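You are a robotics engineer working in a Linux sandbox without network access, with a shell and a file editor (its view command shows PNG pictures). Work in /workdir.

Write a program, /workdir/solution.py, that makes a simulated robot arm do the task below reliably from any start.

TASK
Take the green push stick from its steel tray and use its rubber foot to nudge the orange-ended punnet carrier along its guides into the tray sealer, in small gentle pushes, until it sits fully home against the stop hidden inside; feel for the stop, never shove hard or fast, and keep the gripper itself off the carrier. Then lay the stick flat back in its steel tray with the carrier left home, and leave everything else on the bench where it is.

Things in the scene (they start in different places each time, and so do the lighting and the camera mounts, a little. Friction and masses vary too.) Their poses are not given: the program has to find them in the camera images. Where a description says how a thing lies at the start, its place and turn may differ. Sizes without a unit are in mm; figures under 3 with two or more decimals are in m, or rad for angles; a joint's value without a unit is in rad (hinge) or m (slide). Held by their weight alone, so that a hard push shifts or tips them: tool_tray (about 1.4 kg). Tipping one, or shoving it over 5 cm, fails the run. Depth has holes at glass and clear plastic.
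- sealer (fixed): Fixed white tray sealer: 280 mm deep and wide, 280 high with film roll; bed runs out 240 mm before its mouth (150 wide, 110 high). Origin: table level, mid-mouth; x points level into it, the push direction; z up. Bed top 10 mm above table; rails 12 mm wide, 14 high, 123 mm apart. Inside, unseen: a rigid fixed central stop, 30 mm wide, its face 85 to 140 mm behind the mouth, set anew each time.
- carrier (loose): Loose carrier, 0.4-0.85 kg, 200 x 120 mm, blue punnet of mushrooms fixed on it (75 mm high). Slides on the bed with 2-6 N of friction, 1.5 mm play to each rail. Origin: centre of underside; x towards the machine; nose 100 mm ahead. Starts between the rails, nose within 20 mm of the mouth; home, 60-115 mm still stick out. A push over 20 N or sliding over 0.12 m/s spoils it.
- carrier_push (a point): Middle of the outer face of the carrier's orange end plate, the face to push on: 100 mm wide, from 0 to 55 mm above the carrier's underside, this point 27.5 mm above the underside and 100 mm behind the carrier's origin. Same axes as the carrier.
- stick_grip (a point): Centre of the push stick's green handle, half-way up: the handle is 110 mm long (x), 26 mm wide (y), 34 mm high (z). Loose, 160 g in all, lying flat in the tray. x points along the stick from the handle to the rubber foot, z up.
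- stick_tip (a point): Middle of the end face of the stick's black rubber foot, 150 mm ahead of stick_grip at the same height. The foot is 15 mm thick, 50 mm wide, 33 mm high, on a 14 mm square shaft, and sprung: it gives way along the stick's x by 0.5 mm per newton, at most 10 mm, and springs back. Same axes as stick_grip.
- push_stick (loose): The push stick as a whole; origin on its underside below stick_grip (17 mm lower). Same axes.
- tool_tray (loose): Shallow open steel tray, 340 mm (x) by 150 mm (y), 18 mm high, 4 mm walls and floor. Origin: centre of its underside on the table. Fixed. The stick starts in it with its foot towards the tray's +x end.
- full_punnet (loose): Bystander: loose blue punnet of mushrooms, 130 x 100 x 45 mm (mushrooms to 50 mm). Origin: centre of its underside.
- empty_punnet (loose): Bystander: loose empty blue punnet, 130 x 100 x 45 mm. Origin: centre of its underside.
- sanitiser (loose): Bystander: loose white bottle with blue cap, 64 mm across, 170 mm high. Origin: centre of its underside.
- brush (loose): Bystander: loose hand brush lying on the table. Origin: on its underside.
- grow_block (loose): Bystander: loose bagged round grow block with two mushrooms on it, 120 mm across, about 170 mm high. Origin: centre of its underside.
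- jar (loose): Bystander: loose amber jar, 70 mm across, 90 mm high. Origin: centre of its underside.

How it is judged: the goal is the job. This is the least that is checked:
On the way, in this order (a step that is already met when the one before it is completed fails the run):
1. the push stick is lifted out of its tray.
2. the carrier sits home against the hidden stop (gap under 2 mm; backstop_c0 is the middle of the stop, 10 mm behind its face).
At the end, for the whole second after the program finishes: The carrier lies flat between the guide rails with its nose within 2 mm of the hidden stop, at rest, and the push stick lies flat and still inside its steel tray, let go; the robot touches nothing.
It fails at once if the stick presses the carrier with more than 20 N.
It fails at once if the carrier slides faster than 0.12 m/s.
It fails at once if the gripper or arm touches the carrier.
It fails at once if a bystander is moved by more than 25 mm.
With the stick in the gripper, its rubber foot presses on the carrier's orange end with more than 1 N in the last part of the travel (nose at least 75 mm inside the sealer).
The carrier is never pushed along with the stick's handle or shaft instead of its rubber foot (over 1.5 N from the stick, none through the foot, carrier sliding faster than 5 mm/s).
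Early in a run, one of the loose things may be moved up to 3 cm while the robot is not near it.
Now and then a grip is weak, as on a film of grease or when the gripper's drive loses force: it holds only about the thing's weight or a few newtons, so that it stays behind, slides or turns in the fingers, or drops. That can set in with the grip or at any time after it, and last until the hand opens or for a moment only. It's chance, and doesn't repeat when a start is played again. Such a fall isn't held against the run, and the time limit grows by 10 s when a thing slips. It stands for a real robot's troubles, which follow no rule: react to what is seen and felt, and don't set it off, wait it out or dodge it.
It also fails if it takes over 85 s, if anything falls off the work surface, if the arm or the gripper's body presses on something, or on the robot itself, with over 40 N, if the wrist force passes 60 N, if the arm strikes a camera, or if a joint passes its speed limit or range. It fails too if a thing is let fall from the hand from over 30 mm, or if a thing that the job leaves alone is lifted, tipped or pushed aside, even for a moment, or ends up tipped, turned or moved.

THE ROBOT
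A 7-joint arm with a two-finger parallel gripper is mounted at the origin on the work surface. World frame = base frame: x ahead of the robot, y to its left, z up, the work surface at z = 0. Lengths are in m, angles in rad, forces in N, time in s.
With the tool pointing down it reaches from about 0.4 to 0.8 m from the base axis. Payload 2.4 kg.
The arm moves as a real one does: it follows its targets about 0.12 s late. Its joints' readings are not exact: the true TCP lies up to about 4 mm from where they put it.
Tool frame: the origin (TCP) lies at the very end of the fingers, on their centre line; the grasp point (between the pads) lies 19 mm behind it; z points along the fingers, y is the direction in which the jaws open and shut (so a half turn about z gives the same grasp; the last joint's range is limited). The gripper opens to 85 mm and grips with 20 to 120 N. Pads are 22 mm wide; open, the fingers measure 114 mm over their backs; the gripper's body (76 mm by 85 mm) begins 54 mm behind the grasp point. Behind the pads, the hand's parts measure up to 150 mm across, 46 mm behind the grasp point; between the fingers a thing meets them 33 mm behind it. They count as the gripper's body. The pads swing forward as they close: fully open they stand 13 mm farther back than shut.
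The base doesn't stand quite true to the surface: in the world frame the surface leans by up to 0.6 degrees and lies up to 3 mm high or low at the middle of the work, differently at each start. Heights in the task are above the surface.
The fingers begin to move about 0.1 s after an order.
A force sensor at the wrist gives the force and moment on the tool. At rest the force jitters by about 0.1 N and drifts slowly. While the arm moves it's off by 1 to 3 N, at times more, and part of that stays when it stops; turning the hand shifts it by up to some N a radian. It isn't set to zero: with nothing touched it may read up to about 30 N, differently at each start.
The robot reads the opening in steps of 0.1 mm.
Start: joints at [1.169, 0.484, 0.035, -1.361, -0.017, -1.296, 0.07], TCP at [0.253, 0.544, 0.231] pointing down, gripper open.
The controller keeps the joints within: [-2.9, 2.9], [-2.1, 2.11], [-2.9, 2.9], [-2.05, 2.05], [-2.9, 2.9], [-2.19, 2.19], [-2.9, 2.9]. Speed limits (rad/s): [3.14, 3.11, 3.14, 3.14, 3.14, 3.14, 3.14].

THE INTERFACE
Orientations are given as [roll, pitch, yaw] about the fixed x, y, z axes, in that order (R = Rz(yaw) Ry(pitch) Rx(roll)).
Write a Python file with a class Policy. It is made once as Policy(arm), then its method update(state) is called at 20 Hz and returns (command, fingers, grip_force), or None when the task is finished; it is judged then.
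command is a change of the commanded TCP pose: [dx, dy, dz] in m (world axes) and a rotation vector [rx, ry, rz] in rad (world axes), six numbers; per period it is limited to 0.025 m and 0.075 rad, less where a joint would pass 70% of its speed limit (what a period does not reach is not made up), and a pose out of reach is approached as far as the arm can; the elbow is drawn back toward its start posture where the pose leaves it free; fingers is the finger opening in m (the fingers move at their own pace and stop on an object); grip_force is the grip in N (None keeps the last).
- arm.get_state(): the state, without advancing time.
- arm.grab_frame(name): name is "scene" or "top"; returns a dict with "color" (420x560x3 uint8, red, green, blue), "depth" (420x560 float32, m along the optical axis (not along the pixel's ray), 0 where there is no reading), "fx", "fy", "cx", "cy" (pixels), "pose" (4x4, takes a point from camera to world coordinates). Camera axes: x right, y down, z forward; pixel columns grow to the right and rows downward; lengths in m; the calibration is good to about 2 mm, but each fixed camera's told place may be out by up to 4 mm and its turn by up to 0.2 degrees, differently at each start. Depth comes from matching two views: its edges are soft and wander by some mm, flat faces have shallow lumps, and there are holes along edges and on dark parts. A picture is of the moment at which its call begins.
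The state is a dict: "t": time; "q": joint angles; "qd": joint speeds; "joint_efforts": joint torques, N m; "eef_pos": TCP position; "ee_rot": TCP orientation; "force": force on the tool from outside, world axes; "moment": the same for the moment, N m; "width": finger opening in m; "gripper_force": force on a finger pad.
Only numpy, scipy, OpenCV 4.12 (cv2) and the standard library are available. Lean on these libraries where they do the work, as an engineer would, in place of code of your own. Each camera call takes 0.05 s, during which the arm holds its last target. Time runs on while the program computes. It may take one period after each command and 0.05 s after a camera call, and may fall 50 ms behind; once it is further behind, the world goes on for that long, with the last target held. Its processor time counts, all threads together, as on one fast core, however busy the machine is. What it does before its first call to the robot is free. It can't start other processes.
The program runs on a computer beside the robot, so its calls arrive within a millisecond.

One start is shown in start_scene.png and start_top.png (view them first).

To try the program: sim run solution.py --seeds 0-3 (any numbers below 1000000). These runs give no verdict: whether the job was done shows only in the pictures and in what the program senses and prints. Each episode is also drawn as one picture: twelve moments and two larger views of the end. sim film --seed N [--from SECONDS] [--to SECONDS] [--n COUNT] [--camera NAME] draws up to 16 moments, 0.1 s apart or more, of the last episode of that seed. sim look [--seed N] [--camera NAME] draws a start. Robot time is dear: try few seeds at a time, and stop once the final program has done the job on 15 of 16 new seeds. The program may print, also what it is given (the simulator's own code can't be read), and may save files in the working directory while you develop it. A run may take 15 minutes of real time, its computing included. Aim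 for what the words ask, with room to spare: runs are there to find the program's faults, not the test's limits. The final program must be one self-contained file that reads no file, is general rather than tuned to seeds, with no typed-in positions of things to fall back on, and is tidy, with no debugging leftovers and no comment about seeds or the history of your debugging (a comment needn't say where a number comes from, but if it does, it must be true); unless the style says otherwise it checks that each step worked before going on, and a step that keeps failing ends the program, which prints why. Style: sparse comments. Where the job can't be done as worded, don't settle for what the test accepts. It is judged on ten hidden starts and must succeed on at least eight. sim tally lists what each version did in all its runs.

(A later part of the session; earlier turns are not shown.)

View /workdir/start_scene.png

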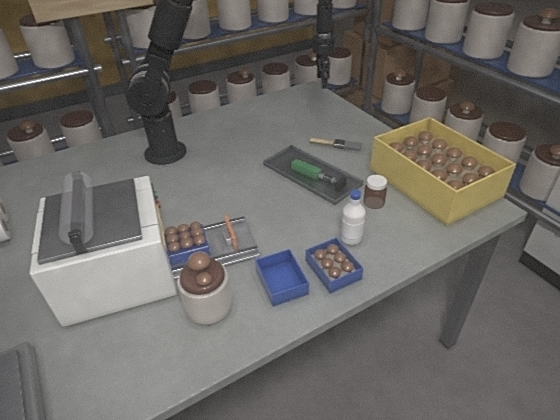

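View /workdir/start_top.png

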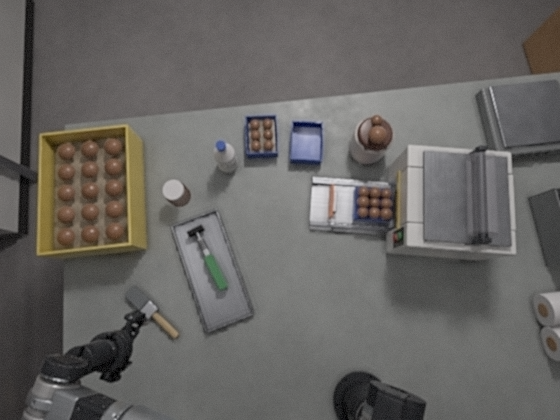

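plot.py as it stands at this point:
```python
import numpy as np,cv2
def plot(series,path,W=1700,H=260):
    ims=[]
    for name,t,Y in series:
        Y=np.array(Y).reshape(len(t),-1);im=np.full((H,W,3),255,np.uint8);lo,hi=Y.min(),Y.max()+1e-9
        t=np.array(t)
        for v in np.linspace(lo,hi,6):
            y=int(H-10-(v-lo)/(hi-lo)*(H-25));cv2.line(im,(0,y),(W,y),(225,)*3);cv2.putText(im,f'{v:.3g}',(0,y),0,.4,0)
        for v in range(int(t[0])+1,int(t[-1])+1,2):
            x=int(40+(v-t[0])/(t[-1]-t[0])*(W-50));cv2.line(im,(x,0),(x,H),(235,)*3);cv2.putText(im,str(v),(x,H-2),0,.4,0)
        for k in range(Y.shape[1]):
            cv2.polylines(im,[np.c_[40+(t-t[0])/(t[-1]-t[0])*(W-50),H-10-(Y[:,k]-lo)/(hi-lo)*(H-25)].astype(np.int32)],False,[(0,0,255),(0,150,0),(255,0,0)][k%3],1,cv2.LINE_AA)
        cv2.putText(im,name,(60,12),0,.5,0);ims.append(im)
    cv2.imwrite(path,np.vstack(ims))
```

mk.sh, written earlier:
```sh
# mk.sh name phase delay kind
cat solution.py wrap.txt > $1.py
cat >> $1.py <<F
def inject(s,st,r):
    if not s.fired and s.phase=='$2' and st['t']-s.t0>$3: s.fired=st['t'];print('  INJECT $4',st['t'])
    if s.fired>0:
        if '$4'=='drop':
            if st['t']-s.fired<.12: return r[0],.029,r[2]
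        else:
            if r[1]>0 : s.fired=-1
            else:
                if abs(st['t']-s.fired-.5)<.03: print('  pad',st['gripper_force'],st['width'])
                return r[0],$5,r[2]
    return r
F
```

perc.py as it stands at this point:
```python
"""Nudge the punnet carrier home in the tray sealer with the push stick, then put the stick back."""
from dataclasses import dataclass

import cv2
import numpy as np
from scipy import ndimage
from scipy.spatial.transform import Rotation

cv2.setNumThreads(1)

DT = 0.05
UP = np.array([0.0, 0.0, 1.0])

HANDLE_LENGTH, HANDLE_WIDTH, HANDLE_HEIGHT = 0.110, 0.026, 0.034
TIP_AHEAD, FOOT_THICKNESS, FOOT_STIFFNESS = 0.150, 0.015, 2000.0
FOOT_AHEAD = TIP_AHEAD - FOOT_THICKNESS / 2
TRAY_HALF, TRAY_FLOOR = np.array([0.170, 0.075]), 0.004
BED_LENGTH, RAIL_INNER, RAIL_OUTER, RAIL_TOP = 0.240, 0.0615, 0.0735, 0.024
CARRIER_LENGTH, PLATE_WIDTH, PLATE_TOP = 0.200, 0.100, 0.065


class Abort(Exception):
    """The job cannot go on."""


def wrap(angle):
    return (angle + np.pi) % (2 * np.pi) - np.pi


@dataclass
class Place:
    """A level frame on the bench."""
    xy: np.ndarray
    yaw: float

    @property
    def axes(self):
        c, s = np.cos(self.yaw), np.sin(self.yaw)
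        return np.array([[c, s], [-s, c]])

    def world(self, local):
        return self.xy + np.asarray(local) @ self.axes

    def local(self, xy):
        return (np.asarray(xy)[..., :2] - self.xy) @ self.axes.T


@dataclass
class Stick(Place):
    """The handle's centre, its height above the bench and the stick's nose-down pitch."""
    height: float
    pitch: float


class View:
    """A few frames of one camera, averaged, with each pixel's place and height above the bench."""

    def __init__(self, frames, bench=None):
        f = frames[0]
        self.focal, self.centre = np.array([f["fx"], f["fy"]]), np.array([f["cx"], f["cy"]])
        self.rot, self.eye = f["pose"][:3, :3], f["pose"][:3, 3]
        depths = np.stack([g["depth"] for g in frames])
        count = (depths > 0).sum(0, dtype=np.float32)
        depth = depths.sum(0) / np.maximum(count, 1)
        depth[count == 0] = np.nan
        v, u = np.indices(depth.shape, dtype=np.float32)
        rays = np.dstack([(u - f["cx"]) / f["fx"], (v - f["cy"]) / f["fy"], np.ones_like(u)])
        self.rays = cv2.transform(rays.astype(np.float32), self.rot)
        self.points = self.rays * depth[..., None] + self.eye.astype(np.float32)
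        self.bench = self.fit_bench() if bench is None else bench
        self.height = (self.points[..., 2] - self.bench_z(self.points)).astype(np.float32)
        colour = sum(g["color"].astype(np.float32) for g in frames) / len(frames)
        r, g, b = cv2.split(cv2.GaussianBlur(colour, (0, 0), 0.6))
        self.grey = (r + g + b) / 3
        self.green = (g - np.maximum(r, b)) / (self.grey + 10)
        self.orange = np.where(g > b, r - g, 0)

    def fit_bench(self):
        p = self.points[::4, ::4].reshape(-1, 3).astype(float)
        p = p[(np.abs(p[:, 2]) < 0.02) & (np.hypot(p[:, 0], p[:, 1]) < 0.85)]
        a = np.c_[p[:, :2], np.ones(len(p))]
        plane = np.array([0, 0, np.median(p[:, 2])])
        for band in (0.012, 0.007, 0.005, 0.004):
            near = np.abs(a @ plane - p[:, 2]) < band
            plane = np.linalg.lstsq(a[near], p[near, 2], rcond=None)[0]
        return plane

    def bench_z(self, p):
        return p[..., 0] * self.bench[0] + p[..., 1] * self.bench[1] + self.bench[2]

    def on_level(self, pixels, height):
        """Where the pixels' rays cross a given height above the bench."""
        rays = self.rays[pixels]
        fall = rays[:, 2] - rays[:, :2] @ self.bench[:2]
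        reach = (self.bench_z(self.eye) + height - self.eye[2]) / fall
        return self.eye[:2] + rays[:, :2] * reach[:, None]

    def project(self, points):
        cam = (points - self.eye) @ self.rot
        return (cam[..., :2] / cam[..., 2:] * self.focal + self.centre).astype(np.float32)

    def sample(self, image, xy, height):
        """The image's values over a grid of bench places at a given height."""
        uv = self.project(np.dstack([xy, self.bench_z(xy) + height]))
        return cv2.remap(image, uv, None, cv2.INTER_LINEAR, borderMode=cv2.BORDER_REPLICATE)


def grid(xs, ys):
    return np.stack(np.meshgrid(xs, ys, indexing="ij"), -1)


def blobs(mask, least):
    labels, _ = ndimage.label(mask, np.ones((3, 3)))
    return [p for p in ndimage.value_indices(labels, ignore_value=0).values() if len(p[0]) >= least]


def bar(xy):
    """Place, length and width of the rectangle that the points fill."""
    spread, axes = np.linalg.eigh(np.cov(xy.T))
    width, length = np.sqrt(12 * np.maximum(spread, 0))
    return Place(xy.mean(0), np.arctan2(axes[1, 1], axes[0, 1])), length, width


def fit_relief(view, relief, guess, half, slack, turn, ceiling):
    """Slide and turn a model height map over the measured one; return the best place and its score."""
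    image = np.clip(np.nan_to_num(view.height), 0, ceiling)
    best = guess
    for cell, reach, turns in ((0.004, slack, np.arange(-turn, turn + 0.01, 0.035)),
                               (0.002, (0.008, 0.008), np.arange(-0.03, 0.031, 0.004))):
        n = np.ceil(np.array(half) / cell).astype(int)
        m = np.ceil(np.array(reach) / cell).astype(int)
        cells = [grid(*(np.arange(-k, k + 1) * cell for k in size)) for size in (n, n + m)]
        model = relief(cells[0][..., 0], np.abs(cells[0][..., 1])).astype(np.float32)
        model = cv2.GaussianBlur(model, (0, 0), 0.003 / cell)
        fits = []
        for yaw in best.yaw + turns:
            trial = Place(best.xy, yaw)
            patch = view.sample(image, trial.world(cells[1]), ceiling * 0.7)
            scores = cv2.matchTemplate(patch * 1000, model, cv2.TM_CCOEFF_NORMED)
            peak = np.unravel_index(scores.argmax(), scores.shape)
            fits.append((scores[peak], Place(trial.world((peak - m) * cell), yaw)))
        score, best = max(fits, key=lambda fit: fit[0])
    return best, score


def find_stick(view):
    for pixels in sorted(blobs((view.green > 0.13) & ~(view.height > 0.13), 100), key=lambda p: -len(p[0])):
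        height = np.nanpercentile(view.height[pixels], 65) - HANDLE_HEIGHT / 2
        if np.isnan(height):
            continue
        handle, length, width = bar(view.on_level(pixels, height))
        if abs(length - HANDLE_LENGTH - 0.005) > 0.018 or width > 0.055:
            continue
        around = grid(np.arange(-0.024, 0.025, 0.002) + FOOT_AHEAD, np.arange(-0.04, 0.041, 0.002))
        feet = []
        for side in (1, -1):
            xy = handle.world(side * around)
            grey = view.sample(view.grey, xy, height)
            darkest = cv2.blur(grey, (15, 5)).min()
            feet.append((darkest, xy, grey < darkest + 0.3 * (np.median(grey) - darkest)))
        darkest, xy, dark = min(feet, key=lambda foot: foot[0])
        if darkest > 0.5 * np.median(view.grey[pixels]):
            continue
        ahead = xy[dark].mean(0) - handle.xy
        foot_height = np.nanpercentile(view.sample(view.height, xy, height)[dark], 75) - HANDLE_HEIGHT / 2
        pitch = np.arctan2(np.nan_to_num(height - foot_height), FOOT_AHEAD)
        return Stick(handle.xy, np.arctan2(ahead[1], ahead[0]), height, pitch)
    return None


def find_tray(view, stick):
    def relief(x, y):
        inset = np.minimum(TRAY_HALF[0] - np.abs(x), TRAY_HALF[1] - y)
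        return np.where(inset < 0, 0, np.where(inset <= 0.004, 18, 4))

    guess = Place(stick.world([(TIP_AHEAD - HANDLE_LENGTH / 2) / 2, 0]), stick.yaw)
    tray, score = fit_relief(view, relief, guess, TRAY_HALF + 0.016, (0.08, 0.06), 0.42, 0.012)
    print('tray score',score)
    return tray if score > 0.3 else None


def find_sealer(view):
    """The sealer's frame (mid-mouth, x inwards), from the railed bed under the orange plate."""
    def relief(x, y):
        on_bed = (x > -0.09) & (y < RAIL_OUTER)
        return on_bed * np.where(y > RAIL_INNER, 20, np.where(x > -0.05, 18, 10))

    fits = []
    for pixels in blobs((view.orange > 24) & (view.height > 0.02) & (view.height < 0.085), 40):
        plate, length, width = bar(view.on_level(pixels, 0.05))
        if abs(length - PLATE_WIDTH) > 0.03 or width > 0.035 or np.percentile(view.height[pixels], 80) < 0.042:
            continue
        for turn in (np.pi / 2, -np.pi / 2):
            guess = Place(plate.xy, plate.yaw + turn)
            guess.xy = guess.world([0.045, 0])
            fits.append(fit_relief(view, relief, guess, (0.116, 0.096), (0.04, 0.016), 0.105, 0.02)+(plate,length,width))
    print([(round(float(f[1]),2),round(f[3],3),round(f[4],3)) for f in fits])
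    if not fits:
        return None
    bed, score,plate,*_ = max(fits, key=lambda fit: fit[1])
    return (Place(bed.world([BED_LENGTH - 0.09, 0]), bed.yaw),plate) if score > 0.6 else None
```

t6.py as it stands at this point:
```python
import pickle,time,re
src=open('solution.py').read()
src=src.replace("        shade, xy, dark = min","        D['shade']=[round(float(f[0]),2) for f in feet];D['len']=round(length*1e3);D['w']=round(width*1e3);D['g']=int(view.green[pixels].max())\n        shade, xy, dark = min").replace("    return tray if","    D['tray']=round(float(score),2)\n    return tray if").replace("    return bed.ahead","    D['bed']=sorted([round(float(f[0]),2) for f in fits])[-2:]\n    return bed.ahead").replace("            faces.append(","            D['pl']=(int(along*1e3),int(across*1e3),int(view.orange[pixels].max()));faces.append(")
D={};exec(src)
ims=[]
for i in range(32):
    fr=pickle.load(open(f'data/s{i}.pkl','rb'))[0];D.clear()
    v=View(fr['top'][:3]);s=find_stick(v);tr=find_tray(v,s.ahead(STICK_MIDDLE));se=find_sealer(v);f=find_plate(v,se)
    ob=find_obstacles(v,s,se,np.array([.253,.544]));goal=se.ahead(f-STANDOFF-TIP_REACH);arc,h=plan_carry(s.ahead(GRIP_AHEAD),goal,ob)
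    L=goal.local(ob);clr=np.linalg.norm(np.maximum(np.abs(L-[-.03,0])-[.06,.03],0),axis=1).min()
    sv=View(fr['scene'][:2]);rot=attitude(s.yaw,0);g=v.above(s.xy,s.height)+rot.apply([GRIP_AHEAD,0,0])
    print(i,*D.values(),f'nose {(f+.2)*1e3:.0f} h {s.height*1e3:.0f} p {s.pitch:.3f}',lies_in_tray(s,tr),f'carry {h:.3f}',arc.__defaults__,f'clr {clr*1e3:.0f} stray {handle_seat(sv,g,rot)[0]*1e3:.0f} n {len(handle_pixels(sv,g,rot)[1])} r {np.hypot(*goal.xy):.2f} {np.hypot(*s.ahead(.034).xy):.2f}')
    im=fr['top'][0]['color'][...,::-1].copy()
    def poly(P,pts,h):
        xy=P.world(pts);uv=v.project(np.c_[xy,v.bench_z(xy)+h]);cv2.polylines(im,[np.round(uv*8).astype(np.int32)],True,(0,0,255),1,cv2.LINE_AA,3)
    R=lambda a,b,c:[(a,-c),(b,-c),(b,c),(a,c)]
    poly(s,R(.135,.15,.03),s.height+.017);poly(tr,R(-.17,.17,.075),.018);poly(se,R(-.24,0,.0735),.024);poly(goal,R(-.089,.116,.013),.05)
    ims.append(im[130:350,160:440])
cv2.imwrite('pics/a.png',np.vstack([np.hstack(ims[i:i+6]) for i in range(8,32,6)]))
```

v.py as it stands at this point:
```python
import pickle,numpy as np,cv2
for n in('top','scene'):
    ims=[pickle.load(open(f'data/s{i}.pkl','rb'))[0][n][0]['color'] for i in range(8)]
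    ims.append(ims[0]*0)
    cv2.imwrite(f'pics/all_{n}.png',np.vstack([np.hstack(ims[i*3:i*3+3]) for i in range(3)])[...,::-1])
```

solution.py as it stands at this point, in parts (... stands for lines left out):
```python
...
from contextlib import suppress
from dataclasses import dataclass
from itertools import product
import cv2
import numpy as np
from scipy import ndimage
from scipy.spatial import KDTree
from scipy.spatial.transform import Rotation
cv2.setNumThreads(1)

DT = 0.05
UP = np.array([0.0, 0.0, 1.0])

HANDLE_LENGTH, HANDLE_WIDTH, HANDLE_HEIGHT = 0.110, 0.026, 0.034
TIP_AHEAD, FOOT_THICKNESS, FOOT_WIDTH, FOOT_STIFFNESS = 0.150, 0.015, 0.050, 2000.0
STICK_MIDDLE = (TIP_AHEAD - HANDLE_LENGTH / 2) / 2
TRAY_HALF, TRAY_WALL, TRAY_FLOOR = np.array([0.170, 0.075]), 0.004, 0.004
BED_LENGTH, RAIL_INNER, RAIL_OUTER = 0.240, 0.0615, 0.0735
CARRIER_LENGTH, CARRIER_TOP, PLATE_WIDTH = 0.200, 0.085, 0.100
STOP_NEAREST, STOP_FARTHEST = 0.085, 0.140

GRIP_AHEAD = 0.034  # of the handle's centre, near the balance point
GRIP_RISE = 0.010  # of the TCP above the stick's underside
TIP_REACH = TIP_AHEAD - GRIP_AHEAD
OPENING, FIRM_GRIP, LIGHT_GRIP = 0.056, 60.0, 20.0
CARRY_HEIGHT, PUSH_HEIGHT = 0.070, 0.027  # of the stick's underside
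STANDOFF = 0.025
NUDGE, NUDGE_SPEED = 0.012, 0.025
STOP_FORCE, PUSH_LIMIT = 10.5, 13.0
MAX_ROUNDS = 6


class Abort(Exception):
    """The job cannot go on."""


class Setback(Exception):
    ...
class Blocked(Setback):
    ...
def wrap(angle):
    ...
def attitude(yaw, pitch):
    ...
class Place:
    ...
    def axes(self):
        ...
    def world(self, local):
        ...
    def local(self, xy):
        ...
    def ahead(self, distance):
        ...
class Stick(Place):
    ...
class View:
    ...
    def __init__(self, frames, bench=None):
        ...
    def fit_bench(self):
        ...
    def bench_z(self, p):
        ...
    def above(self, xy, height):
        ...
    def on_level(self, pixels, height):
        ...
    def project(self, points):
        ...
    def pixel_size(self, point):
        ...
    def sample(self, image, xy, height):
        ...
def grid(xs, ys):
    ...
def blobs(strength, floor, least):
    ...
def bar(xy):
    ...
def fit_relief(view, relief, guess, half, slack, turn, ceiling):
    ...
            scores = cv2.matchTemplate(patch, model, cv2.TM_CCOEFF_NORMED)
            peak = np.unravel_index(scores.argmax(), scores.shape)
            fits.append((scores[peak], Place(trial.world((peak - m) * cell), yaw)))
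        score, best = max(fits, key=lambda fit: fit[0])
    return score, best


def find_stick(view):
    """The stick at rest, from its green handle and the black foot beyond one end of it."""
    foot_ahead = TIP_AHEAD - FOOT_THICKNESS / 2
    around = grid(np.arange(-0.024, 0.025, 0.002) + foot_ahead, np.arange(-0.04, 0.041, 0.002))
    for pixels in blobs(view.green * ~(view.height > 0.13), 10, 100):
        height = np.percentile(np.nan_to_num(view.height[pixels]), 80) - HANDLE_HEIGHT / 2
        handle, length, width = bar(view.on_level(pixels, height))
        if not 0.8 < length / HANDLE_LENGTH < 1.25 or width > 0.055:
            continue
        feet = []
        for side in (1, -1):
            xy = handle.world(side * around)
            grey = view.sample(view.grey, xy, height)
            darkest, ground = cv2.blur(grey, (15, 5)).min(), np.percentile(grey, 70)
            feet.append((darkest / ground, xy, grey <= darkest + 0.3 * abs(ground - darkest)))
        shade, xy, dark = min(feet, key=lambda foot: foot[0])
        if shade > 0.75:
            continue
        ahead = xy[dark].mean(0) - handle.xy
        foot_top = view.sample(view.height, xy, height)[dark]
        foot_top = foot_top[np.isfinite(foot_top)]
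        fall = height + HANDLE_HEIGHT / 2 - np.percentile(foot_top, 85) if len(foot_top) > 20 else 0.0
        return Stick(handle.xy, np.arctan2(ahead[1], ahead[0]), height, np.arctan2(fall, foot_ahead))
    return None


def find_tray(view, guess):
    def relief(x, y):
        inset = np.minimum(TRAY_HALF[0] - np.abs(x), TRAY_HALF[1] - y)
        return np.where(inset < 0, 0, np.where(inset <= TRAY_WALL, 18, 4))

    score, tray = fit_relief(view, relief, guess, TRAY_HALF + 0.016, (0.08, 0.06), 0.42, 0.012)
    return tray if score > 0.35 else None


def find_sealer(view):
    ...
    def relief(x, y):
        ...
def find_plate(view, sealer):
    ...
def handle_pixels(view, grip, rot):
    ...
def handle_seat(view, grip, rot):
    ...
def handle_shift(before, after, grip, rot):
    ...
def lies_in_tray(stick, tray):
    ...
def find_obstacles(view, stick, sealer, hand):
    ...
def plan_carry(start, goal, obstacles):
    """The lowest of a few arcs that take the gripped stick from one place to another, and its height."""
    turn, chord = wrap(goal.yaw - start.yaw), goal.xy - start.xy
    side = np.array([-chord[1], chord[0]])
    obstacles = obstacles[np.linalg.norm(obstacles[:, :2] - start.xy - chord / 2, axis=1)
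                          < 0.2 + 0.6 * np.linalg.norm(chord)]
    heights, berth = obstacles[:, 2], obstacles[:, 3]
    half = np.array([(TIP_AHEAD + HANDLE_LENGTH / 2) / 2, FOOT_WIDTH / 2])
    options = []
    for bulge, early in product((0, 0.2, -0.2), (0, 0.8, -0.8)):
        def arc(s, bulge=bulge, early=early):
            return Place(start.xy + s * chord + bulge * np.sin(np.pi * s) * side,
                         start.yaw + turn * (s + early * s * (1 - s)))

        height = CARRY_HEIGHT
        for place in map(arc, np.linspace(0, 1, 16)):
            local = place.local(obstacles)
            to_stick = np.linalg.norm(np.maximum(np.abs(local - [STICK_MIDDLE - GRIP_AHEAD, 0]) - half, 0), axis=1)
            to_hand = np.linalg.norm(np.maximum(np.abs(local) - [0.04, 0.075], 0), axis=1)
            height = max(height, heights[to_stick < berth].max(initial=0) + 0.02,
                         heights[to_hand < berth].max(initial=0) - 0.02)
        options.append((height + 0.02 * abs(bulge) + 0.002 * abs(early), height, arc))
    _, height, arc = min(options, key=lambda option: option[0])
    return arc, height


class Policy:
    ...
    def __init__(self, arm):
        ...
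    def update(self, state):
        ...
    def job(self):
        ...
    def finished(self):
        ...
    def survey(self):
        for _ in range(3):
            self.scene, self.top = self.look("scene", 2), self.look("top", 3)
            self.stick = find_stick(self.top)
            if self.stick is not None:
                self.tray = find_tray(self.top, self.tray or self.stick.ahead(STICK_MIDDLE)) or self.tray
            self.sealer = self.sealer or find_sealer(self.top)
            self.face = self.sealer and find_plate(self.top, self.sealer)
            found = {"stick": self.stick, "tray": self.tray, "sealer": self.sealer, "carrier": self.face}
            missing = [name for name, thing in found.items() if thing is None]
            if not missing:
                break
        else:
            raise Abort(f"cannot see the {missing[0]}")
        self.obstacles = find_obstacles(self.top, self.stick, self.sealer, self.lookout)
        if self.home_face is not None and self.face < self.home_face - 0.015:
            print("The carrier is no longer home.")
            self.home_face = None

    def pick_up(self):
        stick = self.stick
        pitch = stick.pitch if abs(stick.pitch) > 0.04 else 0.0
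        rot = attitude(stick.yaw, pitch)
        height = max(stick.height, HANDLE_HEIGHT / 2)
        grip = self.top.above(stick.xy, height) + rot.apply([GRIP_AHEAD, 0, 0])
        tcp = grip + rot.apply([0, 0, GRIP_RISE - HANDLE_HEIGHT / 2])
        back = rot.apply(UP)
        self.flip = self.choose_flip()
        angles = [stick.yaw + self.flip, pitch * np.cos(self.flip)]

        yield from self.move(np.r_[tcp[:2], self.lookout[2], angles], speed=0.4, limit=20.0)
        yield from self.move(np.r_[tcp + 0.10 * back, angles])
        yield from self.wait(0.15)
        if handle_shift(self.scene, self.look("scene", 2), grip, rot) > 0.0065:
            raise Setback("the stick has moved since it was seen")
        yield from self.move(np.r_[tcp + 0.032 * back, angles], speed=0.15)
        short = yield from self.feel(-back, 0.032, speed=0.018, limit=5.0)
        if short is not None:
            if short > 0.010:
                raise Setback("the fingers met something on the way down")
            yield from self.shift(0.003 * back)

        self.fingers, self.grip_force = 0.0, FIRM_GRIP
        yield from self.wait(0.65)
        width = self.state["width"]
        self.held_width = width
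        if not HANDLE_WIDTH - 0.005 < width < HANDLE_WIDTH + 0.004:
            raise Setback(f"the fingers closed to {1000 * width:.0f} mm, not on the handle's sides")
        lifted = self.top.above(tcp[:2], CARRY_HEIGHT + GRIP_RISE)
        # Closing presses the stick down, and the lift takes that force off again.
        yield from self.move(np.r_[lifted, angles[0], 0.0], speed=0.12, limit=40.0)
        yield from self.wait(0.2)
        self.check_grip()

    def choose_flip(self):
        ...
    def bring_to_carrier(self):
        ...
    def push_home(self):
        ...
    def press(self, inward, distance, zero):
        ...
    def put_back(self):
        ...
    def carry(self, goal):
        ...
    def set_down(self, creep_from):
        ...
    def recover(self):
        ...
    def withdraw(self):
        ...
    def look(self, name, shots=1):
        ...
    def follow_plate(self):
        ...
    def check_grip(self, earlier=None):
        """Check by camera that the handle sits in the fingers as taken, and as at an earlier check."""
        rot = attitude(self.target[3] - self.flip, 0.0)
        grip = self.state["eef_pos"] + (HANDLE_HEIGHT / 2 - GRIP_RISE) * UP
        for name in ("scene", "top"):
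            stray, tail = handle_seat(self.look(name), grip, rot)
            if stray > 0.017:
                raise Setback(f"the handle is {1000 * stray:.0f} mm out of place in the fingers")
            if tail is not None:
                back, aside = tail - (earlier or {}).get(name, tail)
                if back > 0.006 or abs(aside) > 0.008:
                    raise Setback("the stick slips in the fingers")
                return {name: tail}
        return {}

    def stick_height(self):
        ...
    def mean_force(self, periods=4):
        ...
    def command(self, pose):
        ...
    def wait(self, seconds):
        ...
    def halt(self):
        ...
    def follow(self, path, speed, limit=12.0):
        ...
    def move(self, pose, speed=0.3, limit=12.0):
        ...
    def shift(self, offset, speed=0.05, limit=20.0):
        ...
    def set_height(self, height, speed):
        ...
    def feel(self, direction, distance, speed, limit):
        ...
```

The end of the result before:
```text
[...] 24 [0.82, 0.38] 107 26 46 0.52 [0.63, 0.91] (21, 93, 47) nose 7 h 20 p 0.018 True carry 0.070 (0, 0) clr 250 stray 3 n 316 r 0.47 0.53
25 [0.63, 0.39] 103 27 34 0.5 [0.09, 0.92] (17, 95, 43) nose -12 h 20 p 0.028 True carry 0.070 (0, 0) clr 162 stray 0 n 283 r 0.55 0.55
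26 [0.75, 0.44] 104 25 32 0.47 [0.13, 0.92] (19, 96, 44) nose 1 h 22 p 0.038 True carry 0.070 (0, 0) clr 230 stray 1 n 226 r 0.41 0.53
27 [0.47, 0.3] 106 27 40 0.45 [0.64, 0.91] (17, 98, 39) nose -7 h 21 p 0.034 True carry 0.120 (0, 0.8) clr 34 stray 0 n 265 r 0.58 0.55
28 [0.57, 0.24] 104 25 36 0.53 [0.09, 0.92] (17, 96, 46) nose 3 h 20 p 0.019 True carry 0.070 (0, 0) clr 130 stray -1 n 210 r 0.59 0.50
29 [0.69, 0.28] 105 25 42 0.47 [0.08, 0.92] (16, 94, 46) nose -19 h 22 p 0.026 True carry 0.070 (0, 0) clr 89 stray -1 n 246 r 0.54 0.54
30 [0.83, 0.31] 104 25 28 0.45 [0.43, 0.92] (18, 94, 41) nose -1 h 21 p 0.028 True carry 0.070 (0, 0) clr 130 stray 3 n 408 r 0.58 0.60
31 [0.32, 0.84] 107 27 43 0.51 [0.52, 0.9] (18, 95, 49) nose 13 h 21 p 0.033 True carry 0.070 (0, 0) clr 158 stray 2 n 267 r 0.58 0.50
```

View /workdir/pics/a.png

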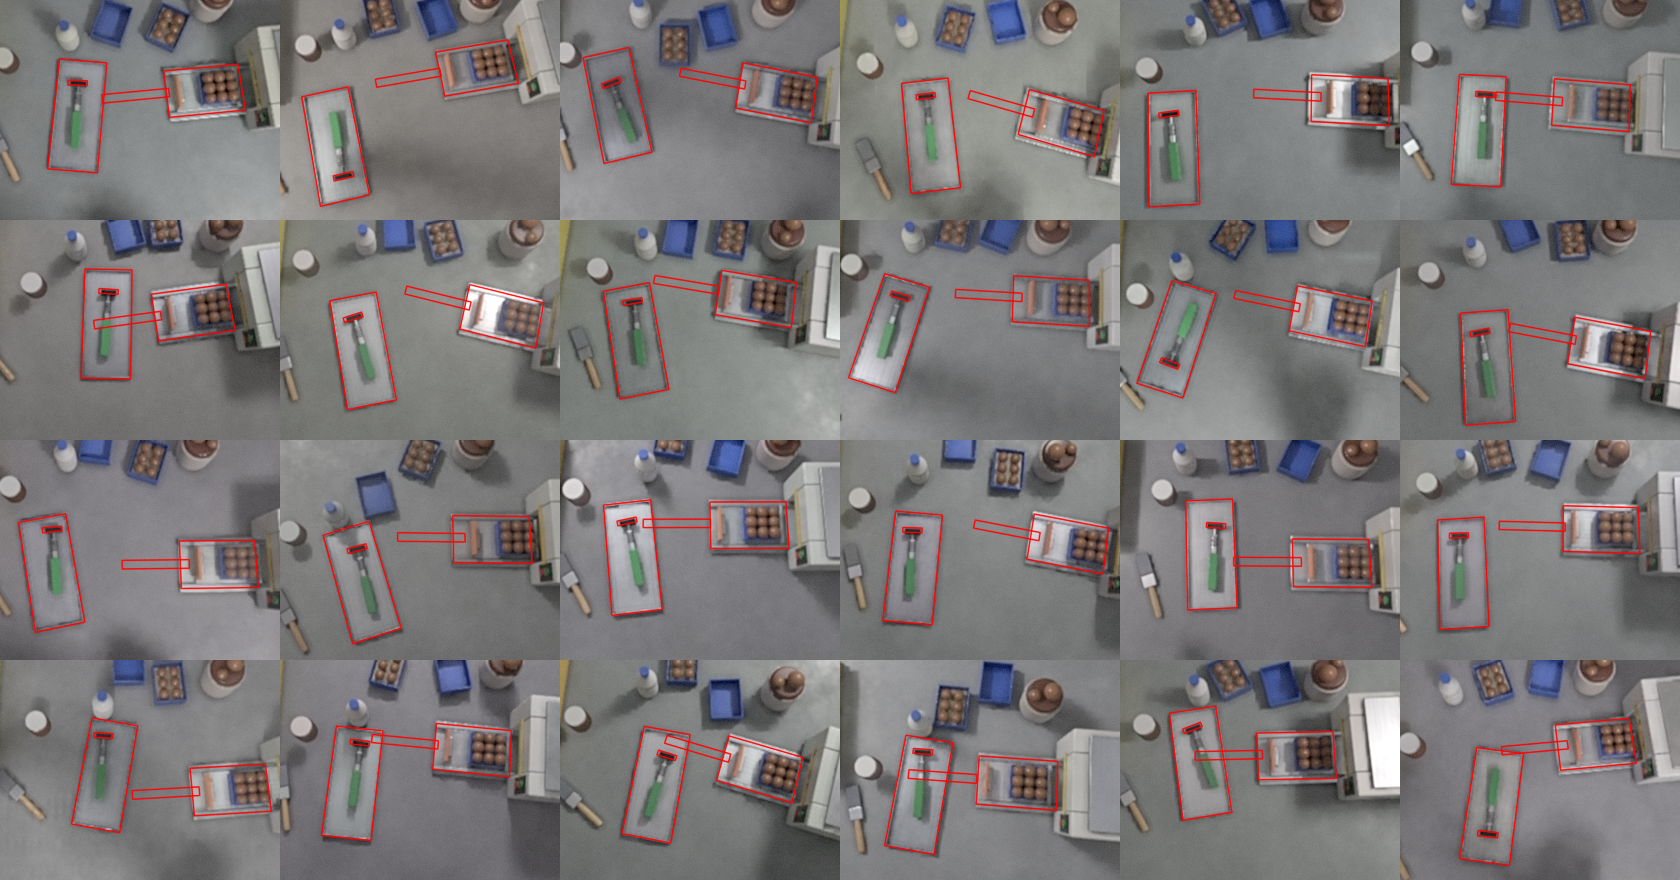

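```bash
cd /workdir; python3 - <<'E'
s=open('solution.py').read()
def rep(a,b):
    global s
    assert s.count(a)==1,a
    s=s.replace(a,b)
a=s.index('def find_stick');b=s.index('def find_tray')
s=s[:a]+'''def find_foot(view, handle, height):
    """The darkest patch where a foot would be: how unlike a foot it is, its place and its fall from the handle."""
    xy = handle.world(grid(np.arange(-0.024, 0.025, 0.002) + FOOT_AHEAD, np.arange(-0.04, 0.041, 0.002)))
    grey = view.sample(view.grey, xy, height)
    darkest, ground = cv2.blur(grey, (15, 5)).min(), np.percentile(grey, 70)
    dark = grey <= darkest + 0.3 * abs(ground - darkest)
    tops = view.sample(view.height, xy, height)[dark]
    tops = tops[np.isfinite(tops)] + 0.0035  # soft depth edges make so thin a part read low
    fall = height + HANDLE_HEIGHT / 2 - np.percentile(tops, 85) if len(tops) > 20 else 0.0
    return darkest / ground + 10 * max(abs(fall) - 0.008, 0), xy[dark].mean(0), fall


def find_stick(view):
    """The stick at rest, from its green handle and the black foot beyond one end of it."""
    for pixels in blobs(view.green * ~(view.height > 0.13), 10, 100):
        height = np.percentile(np.nan_to_num(view.height[pixels]), 80) - HANDLE_HEIGHT / 2
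        handle, length, width = bar(view.on_level(pixels, height))
        if 0.75 < length / HANDLE_LENGTH < 1.25 and width < 0.055:
            feet = [find_foot(view, Place(handle.xy, handle.yaw + turn), height) for turn in (0, np.pi)]
            doubt, foot, fall = min(feet, key=lambda found: found[0])
            if doubt < 0.9:
                ahead = foot - handle.xy
                return Stick(handle.xy, np.arctan2(ahead[1], ahead[0]), height, np.arctan2(fall, FOOT_AHEAD))
    return None


'''+s[b:]
rep('STICK_MIDDLE = (TIP','FOOT_AHEAD = TIP_AHEAD - FOOT_THICKNESS / 2\nSTICK_MIDDLE = (TIP')
rep('stray > 0.017','stray > 0.020')
rep('pitch = stick.pitch if abs(stick.pitch) > 0.04 else 0.0','pitch = 0.0 if lies_in_tray(stick, self.tray) else stick.pitch')
open('solution.py','w').write(s)
t=open('t6.py').read()
t=t.replace('''"        shade, xy, dark = min","        D['shade']''','''"            doubt, foot, fall = min","            D['shade']''').replace('\\n        shade, xy, dark = min','\\n            doubt, foot, fall = min')
open('t6.py','w').write(t)
E
python3 t6.py | awk '{print $1,$2,$3,$18,$19,$20}' | paste - - - -; cat solution.py wrap.txt > dev.py; sim run dev.py --seeds 26; sim run dev.py --seeds 27;  sh mk.sh fg push 5 drop 0; sim run fg.py --seeds 11; sh mk.sh fe bring 0.6 loose 0.02604; sim run fe.py --seeds 9
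```

```text
0 [0.25, 0.96] 0.008 True carry	1 [1.14, 0.31] -0.017 True carry	2 [0.84, 0.39] -0.005 True carry	3 [0.78, 0.25] 0.014 True carry
4 [0.33, 0.98] -0.016 True carry	5 [0.93, 0.38] -0.006 True carry	6 [1.16, 0.42] 0.012 True carry	7 [0.8, 0.28] -0.000 True carry
8 [1.07, 0.3] -0.012 True carry	9 [0.33, 1.09] -0.005 True carry	10 [1.25, 0.47] 0.007 True carry	11 [0.9, 0.33] -0.005 True carry
12 [1.02, 0.25] -0.002 True carry	13 [1.05, 0.38] 0.009 True carry	14 [0.84, 0.22] 0.001 True carry	15 [0.98, 0.35] 0.005 True carry
16 [1.02, 0.34] -0.013 True carry	17 [0.96, 0.47] 0.001 True carry	18 [0.39, 1.03] -0.004 True carry	19 [1.0, 0.44] 0.012 True carry
20 [0.93, 0.39] 0.000 True carry	21 [0.86, 0.36] 0.004 True carry	22 [0.76, 0.23] 0.033 True carry	23 [0.81, 0.27] 0.013 True carry
24 [1.05, 0.38] -0.006 True carry	25 [0.84, 0.39] 0.003 True carry	26 [0.96, 0.44] 0.014 True carry	27 [0.7, 0.3] 0.010 True carry
28 [0.8, 0.24] -0.005 True carry	29 [0.9, 0.28] 0.002 True carry	30 [1.04, 0.31] 0.003 True carry	31 [0.32, 1.07] 0.009 True carry
seed 26: ran (40.98 s, 0.17 s of it while the program computed)
  peaks (forces smoothed over 0.04 s; joint_speed as a share of its limit): {'wrist_N': 16.88, 'joint_speed': 0.25}
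  printed:
      survey t=0.0 stick in tray frame [-25.3  11. ] yaw 6 h 21.5 pitch 0.5 nose 1.2
      shift 3.3
      feel t=5.7 -> None h=4.6
    Stop felt with 11.1 N, nose about 123 mm inside the mouth.
      feel t=36.3 -> 2.0 h=-1.0
      survey t=39.4 stick in tray frame [-46.5  -3. ] yaw 0 h 21.5 pitch 0.7 nose 127.0
    Done: the carrier is home and the stick is back in its tray.
      forces [ 0.9  1.1  1.4  1.3  1.3  1.3  0.9  1.5  1.3  1.4 11.  11.1]
      seats [(-3, (-14, 7)), (-2, (-12, -5)), (-3, (-12, -4)), (-2, (-10, -5)), (-3, (-11, -3)), (-2, (-10, -5)), (-2, (-11, -4)), (-2, (-10, -5)), (-2, (-11, -5)), (-1, (-10, -3)), (-1, (-9, -4)), (-1, (-8, -4)), (-1, (-9, -4)), (-2, (-10, -4)), (-2, (-9, -3))]
      max|q7| 1.47 max z carry 0.076
      log 4282
seed 26 drawn, picture: /workdir/pics/film_47_26.png
1 run
seed 27: ran (46.18 s, 0.38 s of it while the program computed)
  peaks (forces smoothed over 0.04 s; joint_speed as a share of its limit): {'wrist_N': 11.48, 'joint_speed': 0.22}
  printed:
      survey t=0.0 stick in tray frame [-21.4  -4.8] yaw -1 h 20.2 pitch 0.4 nose -4.9
      shift 0.0
      feel t=5.8 -> None h=2.9
    Stop felt with 10.8 N, nose about 138 mm inside the mouth.
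      feel t=41.9 -> 6.7 h=3.6
      survey t=44.6 stick in tray frame [-46.3  -3.7] yaw 1 h 19.4 pitch -1.0 nose 138.6
    Done: the carrier is home and the stick is back in its tray.
      forces [ 1.6  1.5  1.2  1.8  1.6  1.5  2.   1.7  2.2  1.8  1.6  2.2 11.4 10.8]
      seats [(-2, None), (2, None), (8, (-2, 6)), (7, (-1, 6)), (7, (-1, 7)), (7, (-2, 6)), (7, (-1, 6)), (7, (-2, 6)), (7, (-3, 6)), (7, (-1, 6)), (7, (-1, 7)), (7, (-1, 7)), (7, (-1, 7)), (7, (0, 6)), (7, (0, 7)), (7, (0, 6)), (7, (0, 6)), (7, (-1, 6))]
      max|q7| 1.99 max z carry 0.122
      log 5252
seed 27 drawn, picture: /workdir/pics/film_48_27.png
1 run
seed 11: ran (51.43 s, 0.13 s of it while the program computed)
  peaks (forces smoothed over 0.04 s; joint_speed as a share of its limit): {'wrist_N': 11.28, 'joint_speed': 0.27}
  printed:
      survey t=0.0 stick in tray frame [-25.5  -0.3] yaw 1 h 20.5 pitch -0.2 nose 10.9
      shift 0.0
      feel t=5.4 -> None h=3.5
      INJECT drop 16.3333
    Setback at 16.5 s: the handle has left the fingers.
      survey t=20.0 stick in tray frame [  58.6 -238.8] yaw -118 h 17.5 pitch -4.4 nose 51.4
      shift 0.0
      feel t=26.3 -> None h=3.0
    Stop felt with 11.5 N, nose about 87 mm inside the mouth.
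      feel t=47.0 -> 6.3 h=3.3
      survey t=49.8 stick in tray frame [-56.   -1.1] yaw 1 h 20.5 pitch 0.1 nose 85.7
    Done: the carrier is home and the stick is back in its tray.
      forces [ 1.3  1.3  0.7  1.3  1.3  1.2 10.8 11.5]
      seats [(2, (-11, -14)), (7, (-15, 0)), (7, (-15, -1)), (8, (-15, -1)), (8, (-13, -1)), (7, (-15, -1)), (0, (-4, -4)), (0, (-6, -4)), (0, (-6, -4)), (1, (-6, -4)), (1, (-5, -4)), (0, (-4, -4)), (1, (-4, -4)), (1, (-4, -4))]
      max|q7| 2.03 max z carry 0.12
      log 4367
seed 11 drawn, picture: /workdir/pics/film_49_11.png
1 run
seed 9: ran (67.87 s, 0.17 s of it while the program computed)
  peaks (forces smoothed over 0.04 s; joint_speed as a share of its limit): {'wrist_N': 18.3, 'joint_speed': 0.44}
  printed:
      survey t=0.0 stick in tray frame [-43.5  12.1] yaw -0 h 19.9 pitch -0.8 nose -17.0
      shift 0.0
      feel t=5.3 -> None h=2.7
      INJECT loose 7.7417
      pad 11.048641204833984 0.0261
    Setback at 31.1 s: the stick slips in the fingers.
      feel t=34.8 -> 8.5 h=5.5
      survey t=38.8 stick in tray frame [-151.7  386.6] yaw 86 h 26.5 pitch -2.1 nose 126.2
      shift 0.0
      feel t=45.5 -> None h=10.6
    Stop felt with 11.5 N, nose about 126 mm inside the mouth.
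      feel t=63.7 -> 11.1 h=8.1
      survey t=66.2 stick in tray frame [-54.5   0.3] yaw 1 h 21.0 pitch 0.3 nose 125.6
    Done: the carrier is home and the stick is back in its tray.
      forces [ 1.2  1.6  1.4  1.   1.5  1.2  0.9  1.3  1.4  1.6  1.6 10.2  3.7  8.1
     11.4 11.5]
      seats [(5, (-15, -7)), (6, (-6, -9)), (6, (-5, -8)), (6, (-6, -9)), (5, (-7, -9)), (6, (-6, -9)), (6, (-6, -9)), (6, (-5, -9)), (6, (-6, -9)), (6, (-6, -9)), (6, (-6, -9)), (6, (-6, -9)), (6, (-5, -9)), (7, (-5, -9)), (6, (-6, -8)), (10, (10, 3)), (6, (-1, -10)), (6, (-1, -11)), (7, (1, -10)), (7, (0, -10)), (6, (0, -10)), (7, (0, -10))]
      max|q7| 1.67 max z carry 0.112
      log 6352
seed 9 drawn, picture: /workdir/pics/film_50_9.png
1 run
```

```bash
cd /workdir; cat > t7.py <<'E'
import pickle,sys
from solution import *
from plot import plot
log,se,_=pickle.load(open(f'data/r{sys.argv[1]}.pkl','rb'))
se=Place(*se);A=np.eye(3);A[:2,:2]=se.axes
t=np.array([l['t'] for l in log]);g=lambda k:np.array([l[k] for l in log])
plot([('err',t,np.clip((g('eef_pos')-g('target')[:,:3])@A.T*1e3,-10,10)),('q4',t,g('q')[:,3]),('r',t,np.hypot(*g('eef_pos')[:,:2].T)),('rp',t,np.c_[wrap(g('ee_rot')[:,0]-np.pi),g('ee_rot')[:,1]]*57.3),('F',t,(g('force')-g('force')[0])@A.T)],'pics/b.png',H=230)
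E
python3 t7.py 4282
```

View /workdir/pics/b.png

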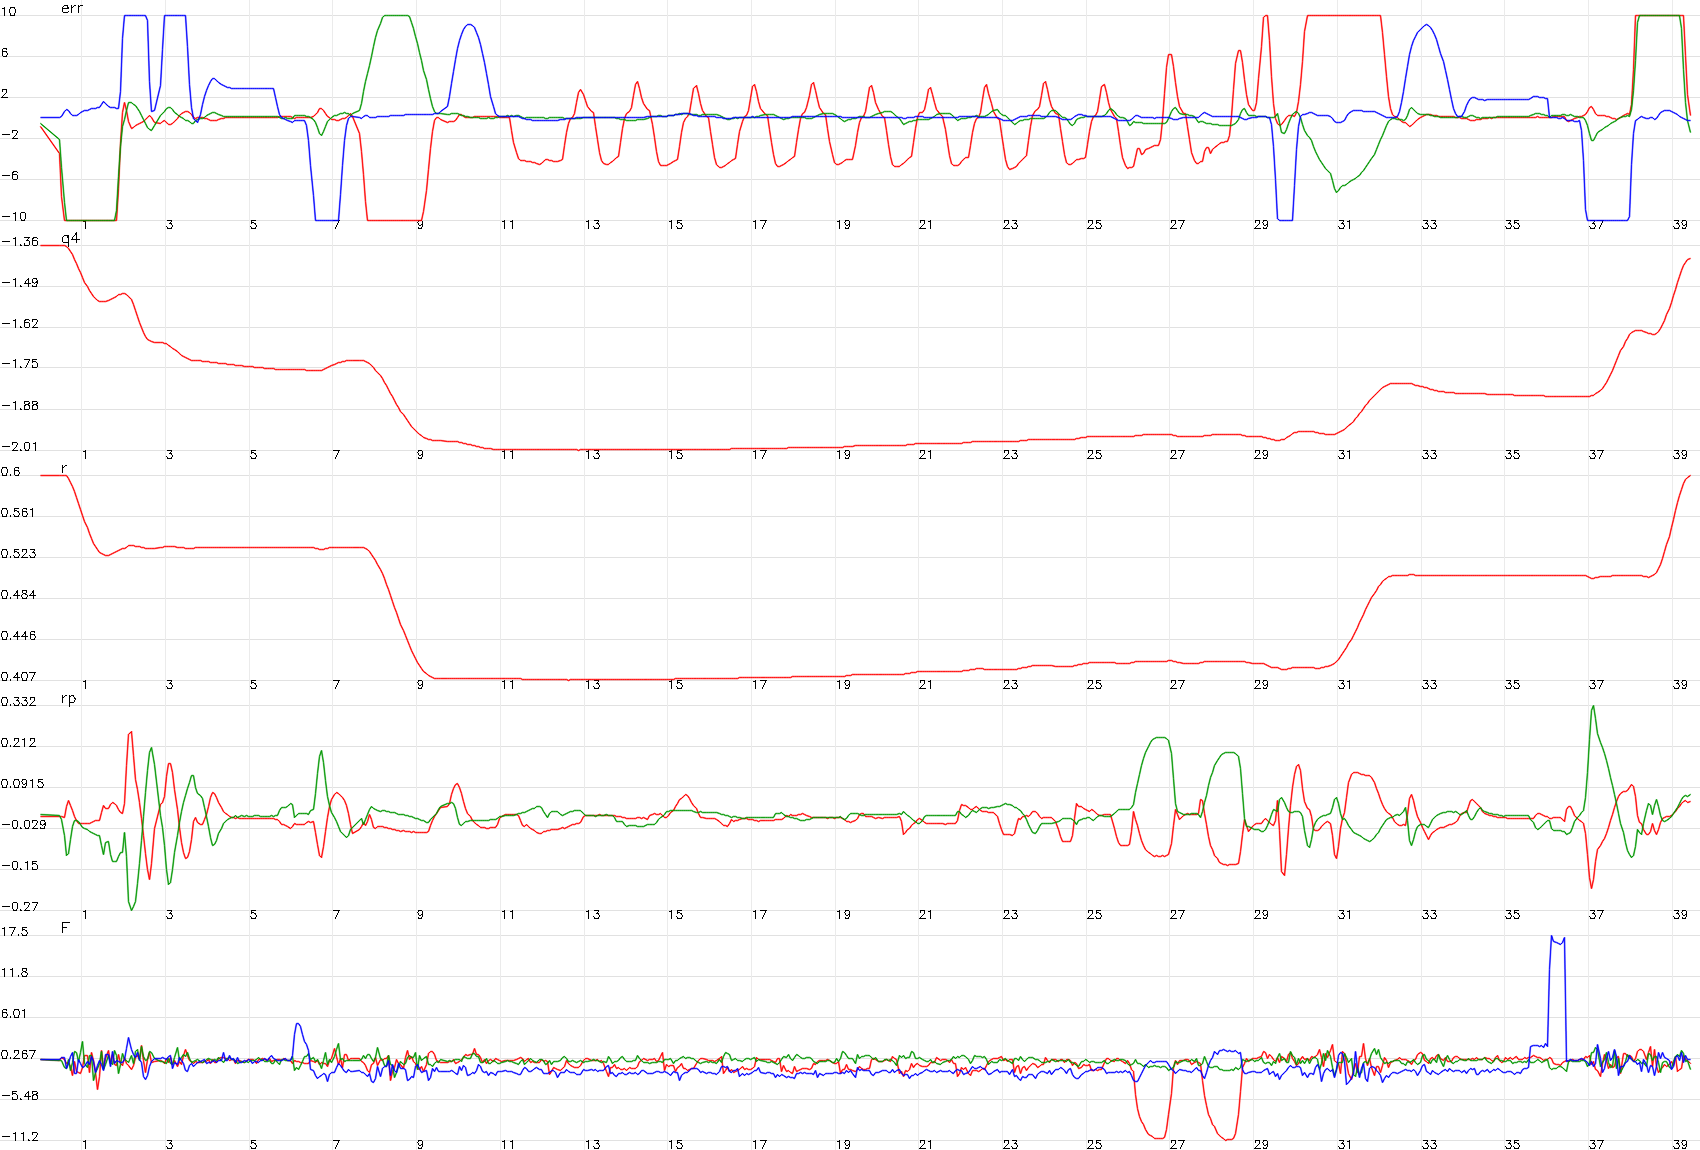

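```bash
cd /workdir; python3 - <<'E'
s=open('solution.py').read()
def rep(a,b):
    global s
    assert s.count(a)==1,a
    s=s.replace(a,b)
rep('''        self.obstacles = find_obstacles(''','''        self.target[:3] = self.arm.get_state()["eef_pos"]
        self.obstacles = find_obstacles(''')
rep('''        height = CARRY_HEIGHT
        for place in map(arc, np.linspace(0, 1, 16)):
''','''        places = [arc(s) for s in np.linspace(0, 1, 16)]
        if bulge and min(np.linalg.norm(place.xy) for place in places) < INNER_REACH:
            continue
        height = CARRY_HEIGHT
        for place in places:
''')
rep('MAX_ROUNDS = 6','INNER_REACH = 0.4\nMAX_ROUNDS = 6')
open('solution.py','w').write(s)
E
cat > t8.py <<'E'
import pickle
from solution import *
for i in range(0,32,3):
    fr=pickle.load(open(f'data/s{i}.pkl','rb'))[0]
    v=View(fr['top'][:3]);s=find_stick(v);rot=attitude(s.yaw,0);g=v.above(s.xy,s.height)+rot.apply([GRIP_AHEAD,0,0])
    a=View(fr['scene'][:1]);out=[]
    for d in([0,0,0],[.015,0,0],[-.015,0,0],[0,.01,0],[0,-.01,0],[.03,0,0],[0,.03,0]):
        b=View(fr['scene'][1:2]);uv=np.diff(b.project(g+rot.apply([[0,0,0],d])),axis=0)[0]
        b.green=ndimage.shift(b.green,uv[::-1],order=1);out.append(round(handle_shift(a,b,g,rot)*1e3))
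    print(i,out)
E
python3 t8.py
cat solution.py wrap.txt > fh.py; cat >> fh.py <<'E'
_pu=Policy.pick_up
def pu(s):
    if not s.fired: s.fired=1;s.stick.pitch=-0.33
    yield from _pu(s)
Policy.pick_up=pu
E
sim run fh.py --seeds 12; sim run fh.py --seeds 18
```

```text
0 [0, 7, 7, 10, 10, 17, 30]
3 [0, 10, 8, 7, 7, 22, 20]
6 [0, 10, 9, 8, 8, 22, 22]
9 [0, 8, 10, 8, 8, 18, 22]
12 [0, 8, 8, 8, 8, 20, 23]
15 [0, 10, 10, 7, 7, 23, 20]
18 [0, 7, 7, 10, 10, 15, 29]
21 [0, 10, 7, 8, 8, 20, 24]
24 [0, 7, 7, 9, 9, 19, 25]
27 [0, 8, 7, 10, 10, 19, 26]
30 [0, 12, 10, 6, 7, 23, 20]
seed 12: ran (37.73 s, 0.08 s of it while the program computed)
  peaks (forces smoothed over 0.04 s; joint_speed as a share of its limit): {'wrist_N': 11.27, 'joint_speed': 0.36}
  printed:
      survey t=0.0 stick in tray frame [-43.3  -4.2] yaw 5 h 19.4 pitch -0.0 nose 8.7
      shift 0.0
      feel t=5.5 -> None h=13.6
    Stop felt with 10.7 N, nose about 96 mm inside the mouth.
      feel t=33.8 -> 17.9 h=14.9
      survey t=36.2 stick in tray frame [-43.    0.9] yaw -0 h 19.9 pitch 0.3 nose 96.8
    Done: the carrier is home and the stick is back in its tray.
      forces [ 0.9 -2.1 -1.  -0.1  0.8  1.4  1.4  8.8 11.5 10.7]
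      seats [(12, (-15, -14)), (8, (-13, -2)), (11, (-14, 10)), (10, (-12, 10)), (12, (-10, 12)), (12, (-9, 12)), (12, (-10, 12)), (12, (-8, 12)), (12, (-9, 12)), (12, (-8, 13)), (12, (-8, 12)), (12, (-9, 12)), (11, (-8, 12))]
      max|q7| 1.74 max z carry 0.086
      log 4713
seed 12 drawn, picture: /workdir/pics/film_51_12.png
1 run
seed 18: ran (46.33 s, 0.12 s of it while the program computed)
  peaks (forces smoothed over 0.04 s; joint_speed as a share of its limit): {'wrist_N': 10.74, 'joint_speed': 0.47}
  printed:
      survey t=0.0 stick in tray frame [-59.2  14.7] yaw -3 h 20.1 pitch -0.2 nose 1.0
      shift 3.4
      feel t=5.9 -> None h=14.8
    Stop felt with 11.4 N, nose about 134 mm inside the mouth.
      feel t=42.1 -> 17.1 h=14.1
      survey t=44.7 stick in tray frame [-44.2  -3.1] yaw 1 h 18.2 pitch -0.9 nose 140.0
    Done: the carrier is home and the stick is back in its tray.
      forces [ 2.3  3.1  4.3  4.5  5.2  5.8  6.1  6.4  6.4  6.4  6.2 11.3 11.4]
      seats [(2, None), (-1, (-4, -3)), (9, (-7, -14)), (-3, (-7, -3)), (-2, (-5, -3)), (-4, (-7, -2)), (-4, (-7, -2)), (-4, (-7, -2)), (-5, (-8, -1)), (-6, (-8, -1)), (-6, (-8, -1)), (-5, (-7, -2)), (-5, (-7, -1)), (-5, (-7, -2)), (-7, (-8, 0)), (-6, (-8, 0)), (-6, (-8, -1))]
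      max|q7| 1.43 max z carry 0.075
      log 4939
seed 18 drawn, picture: /workdir/pics/film_52_18.png
1 run
```

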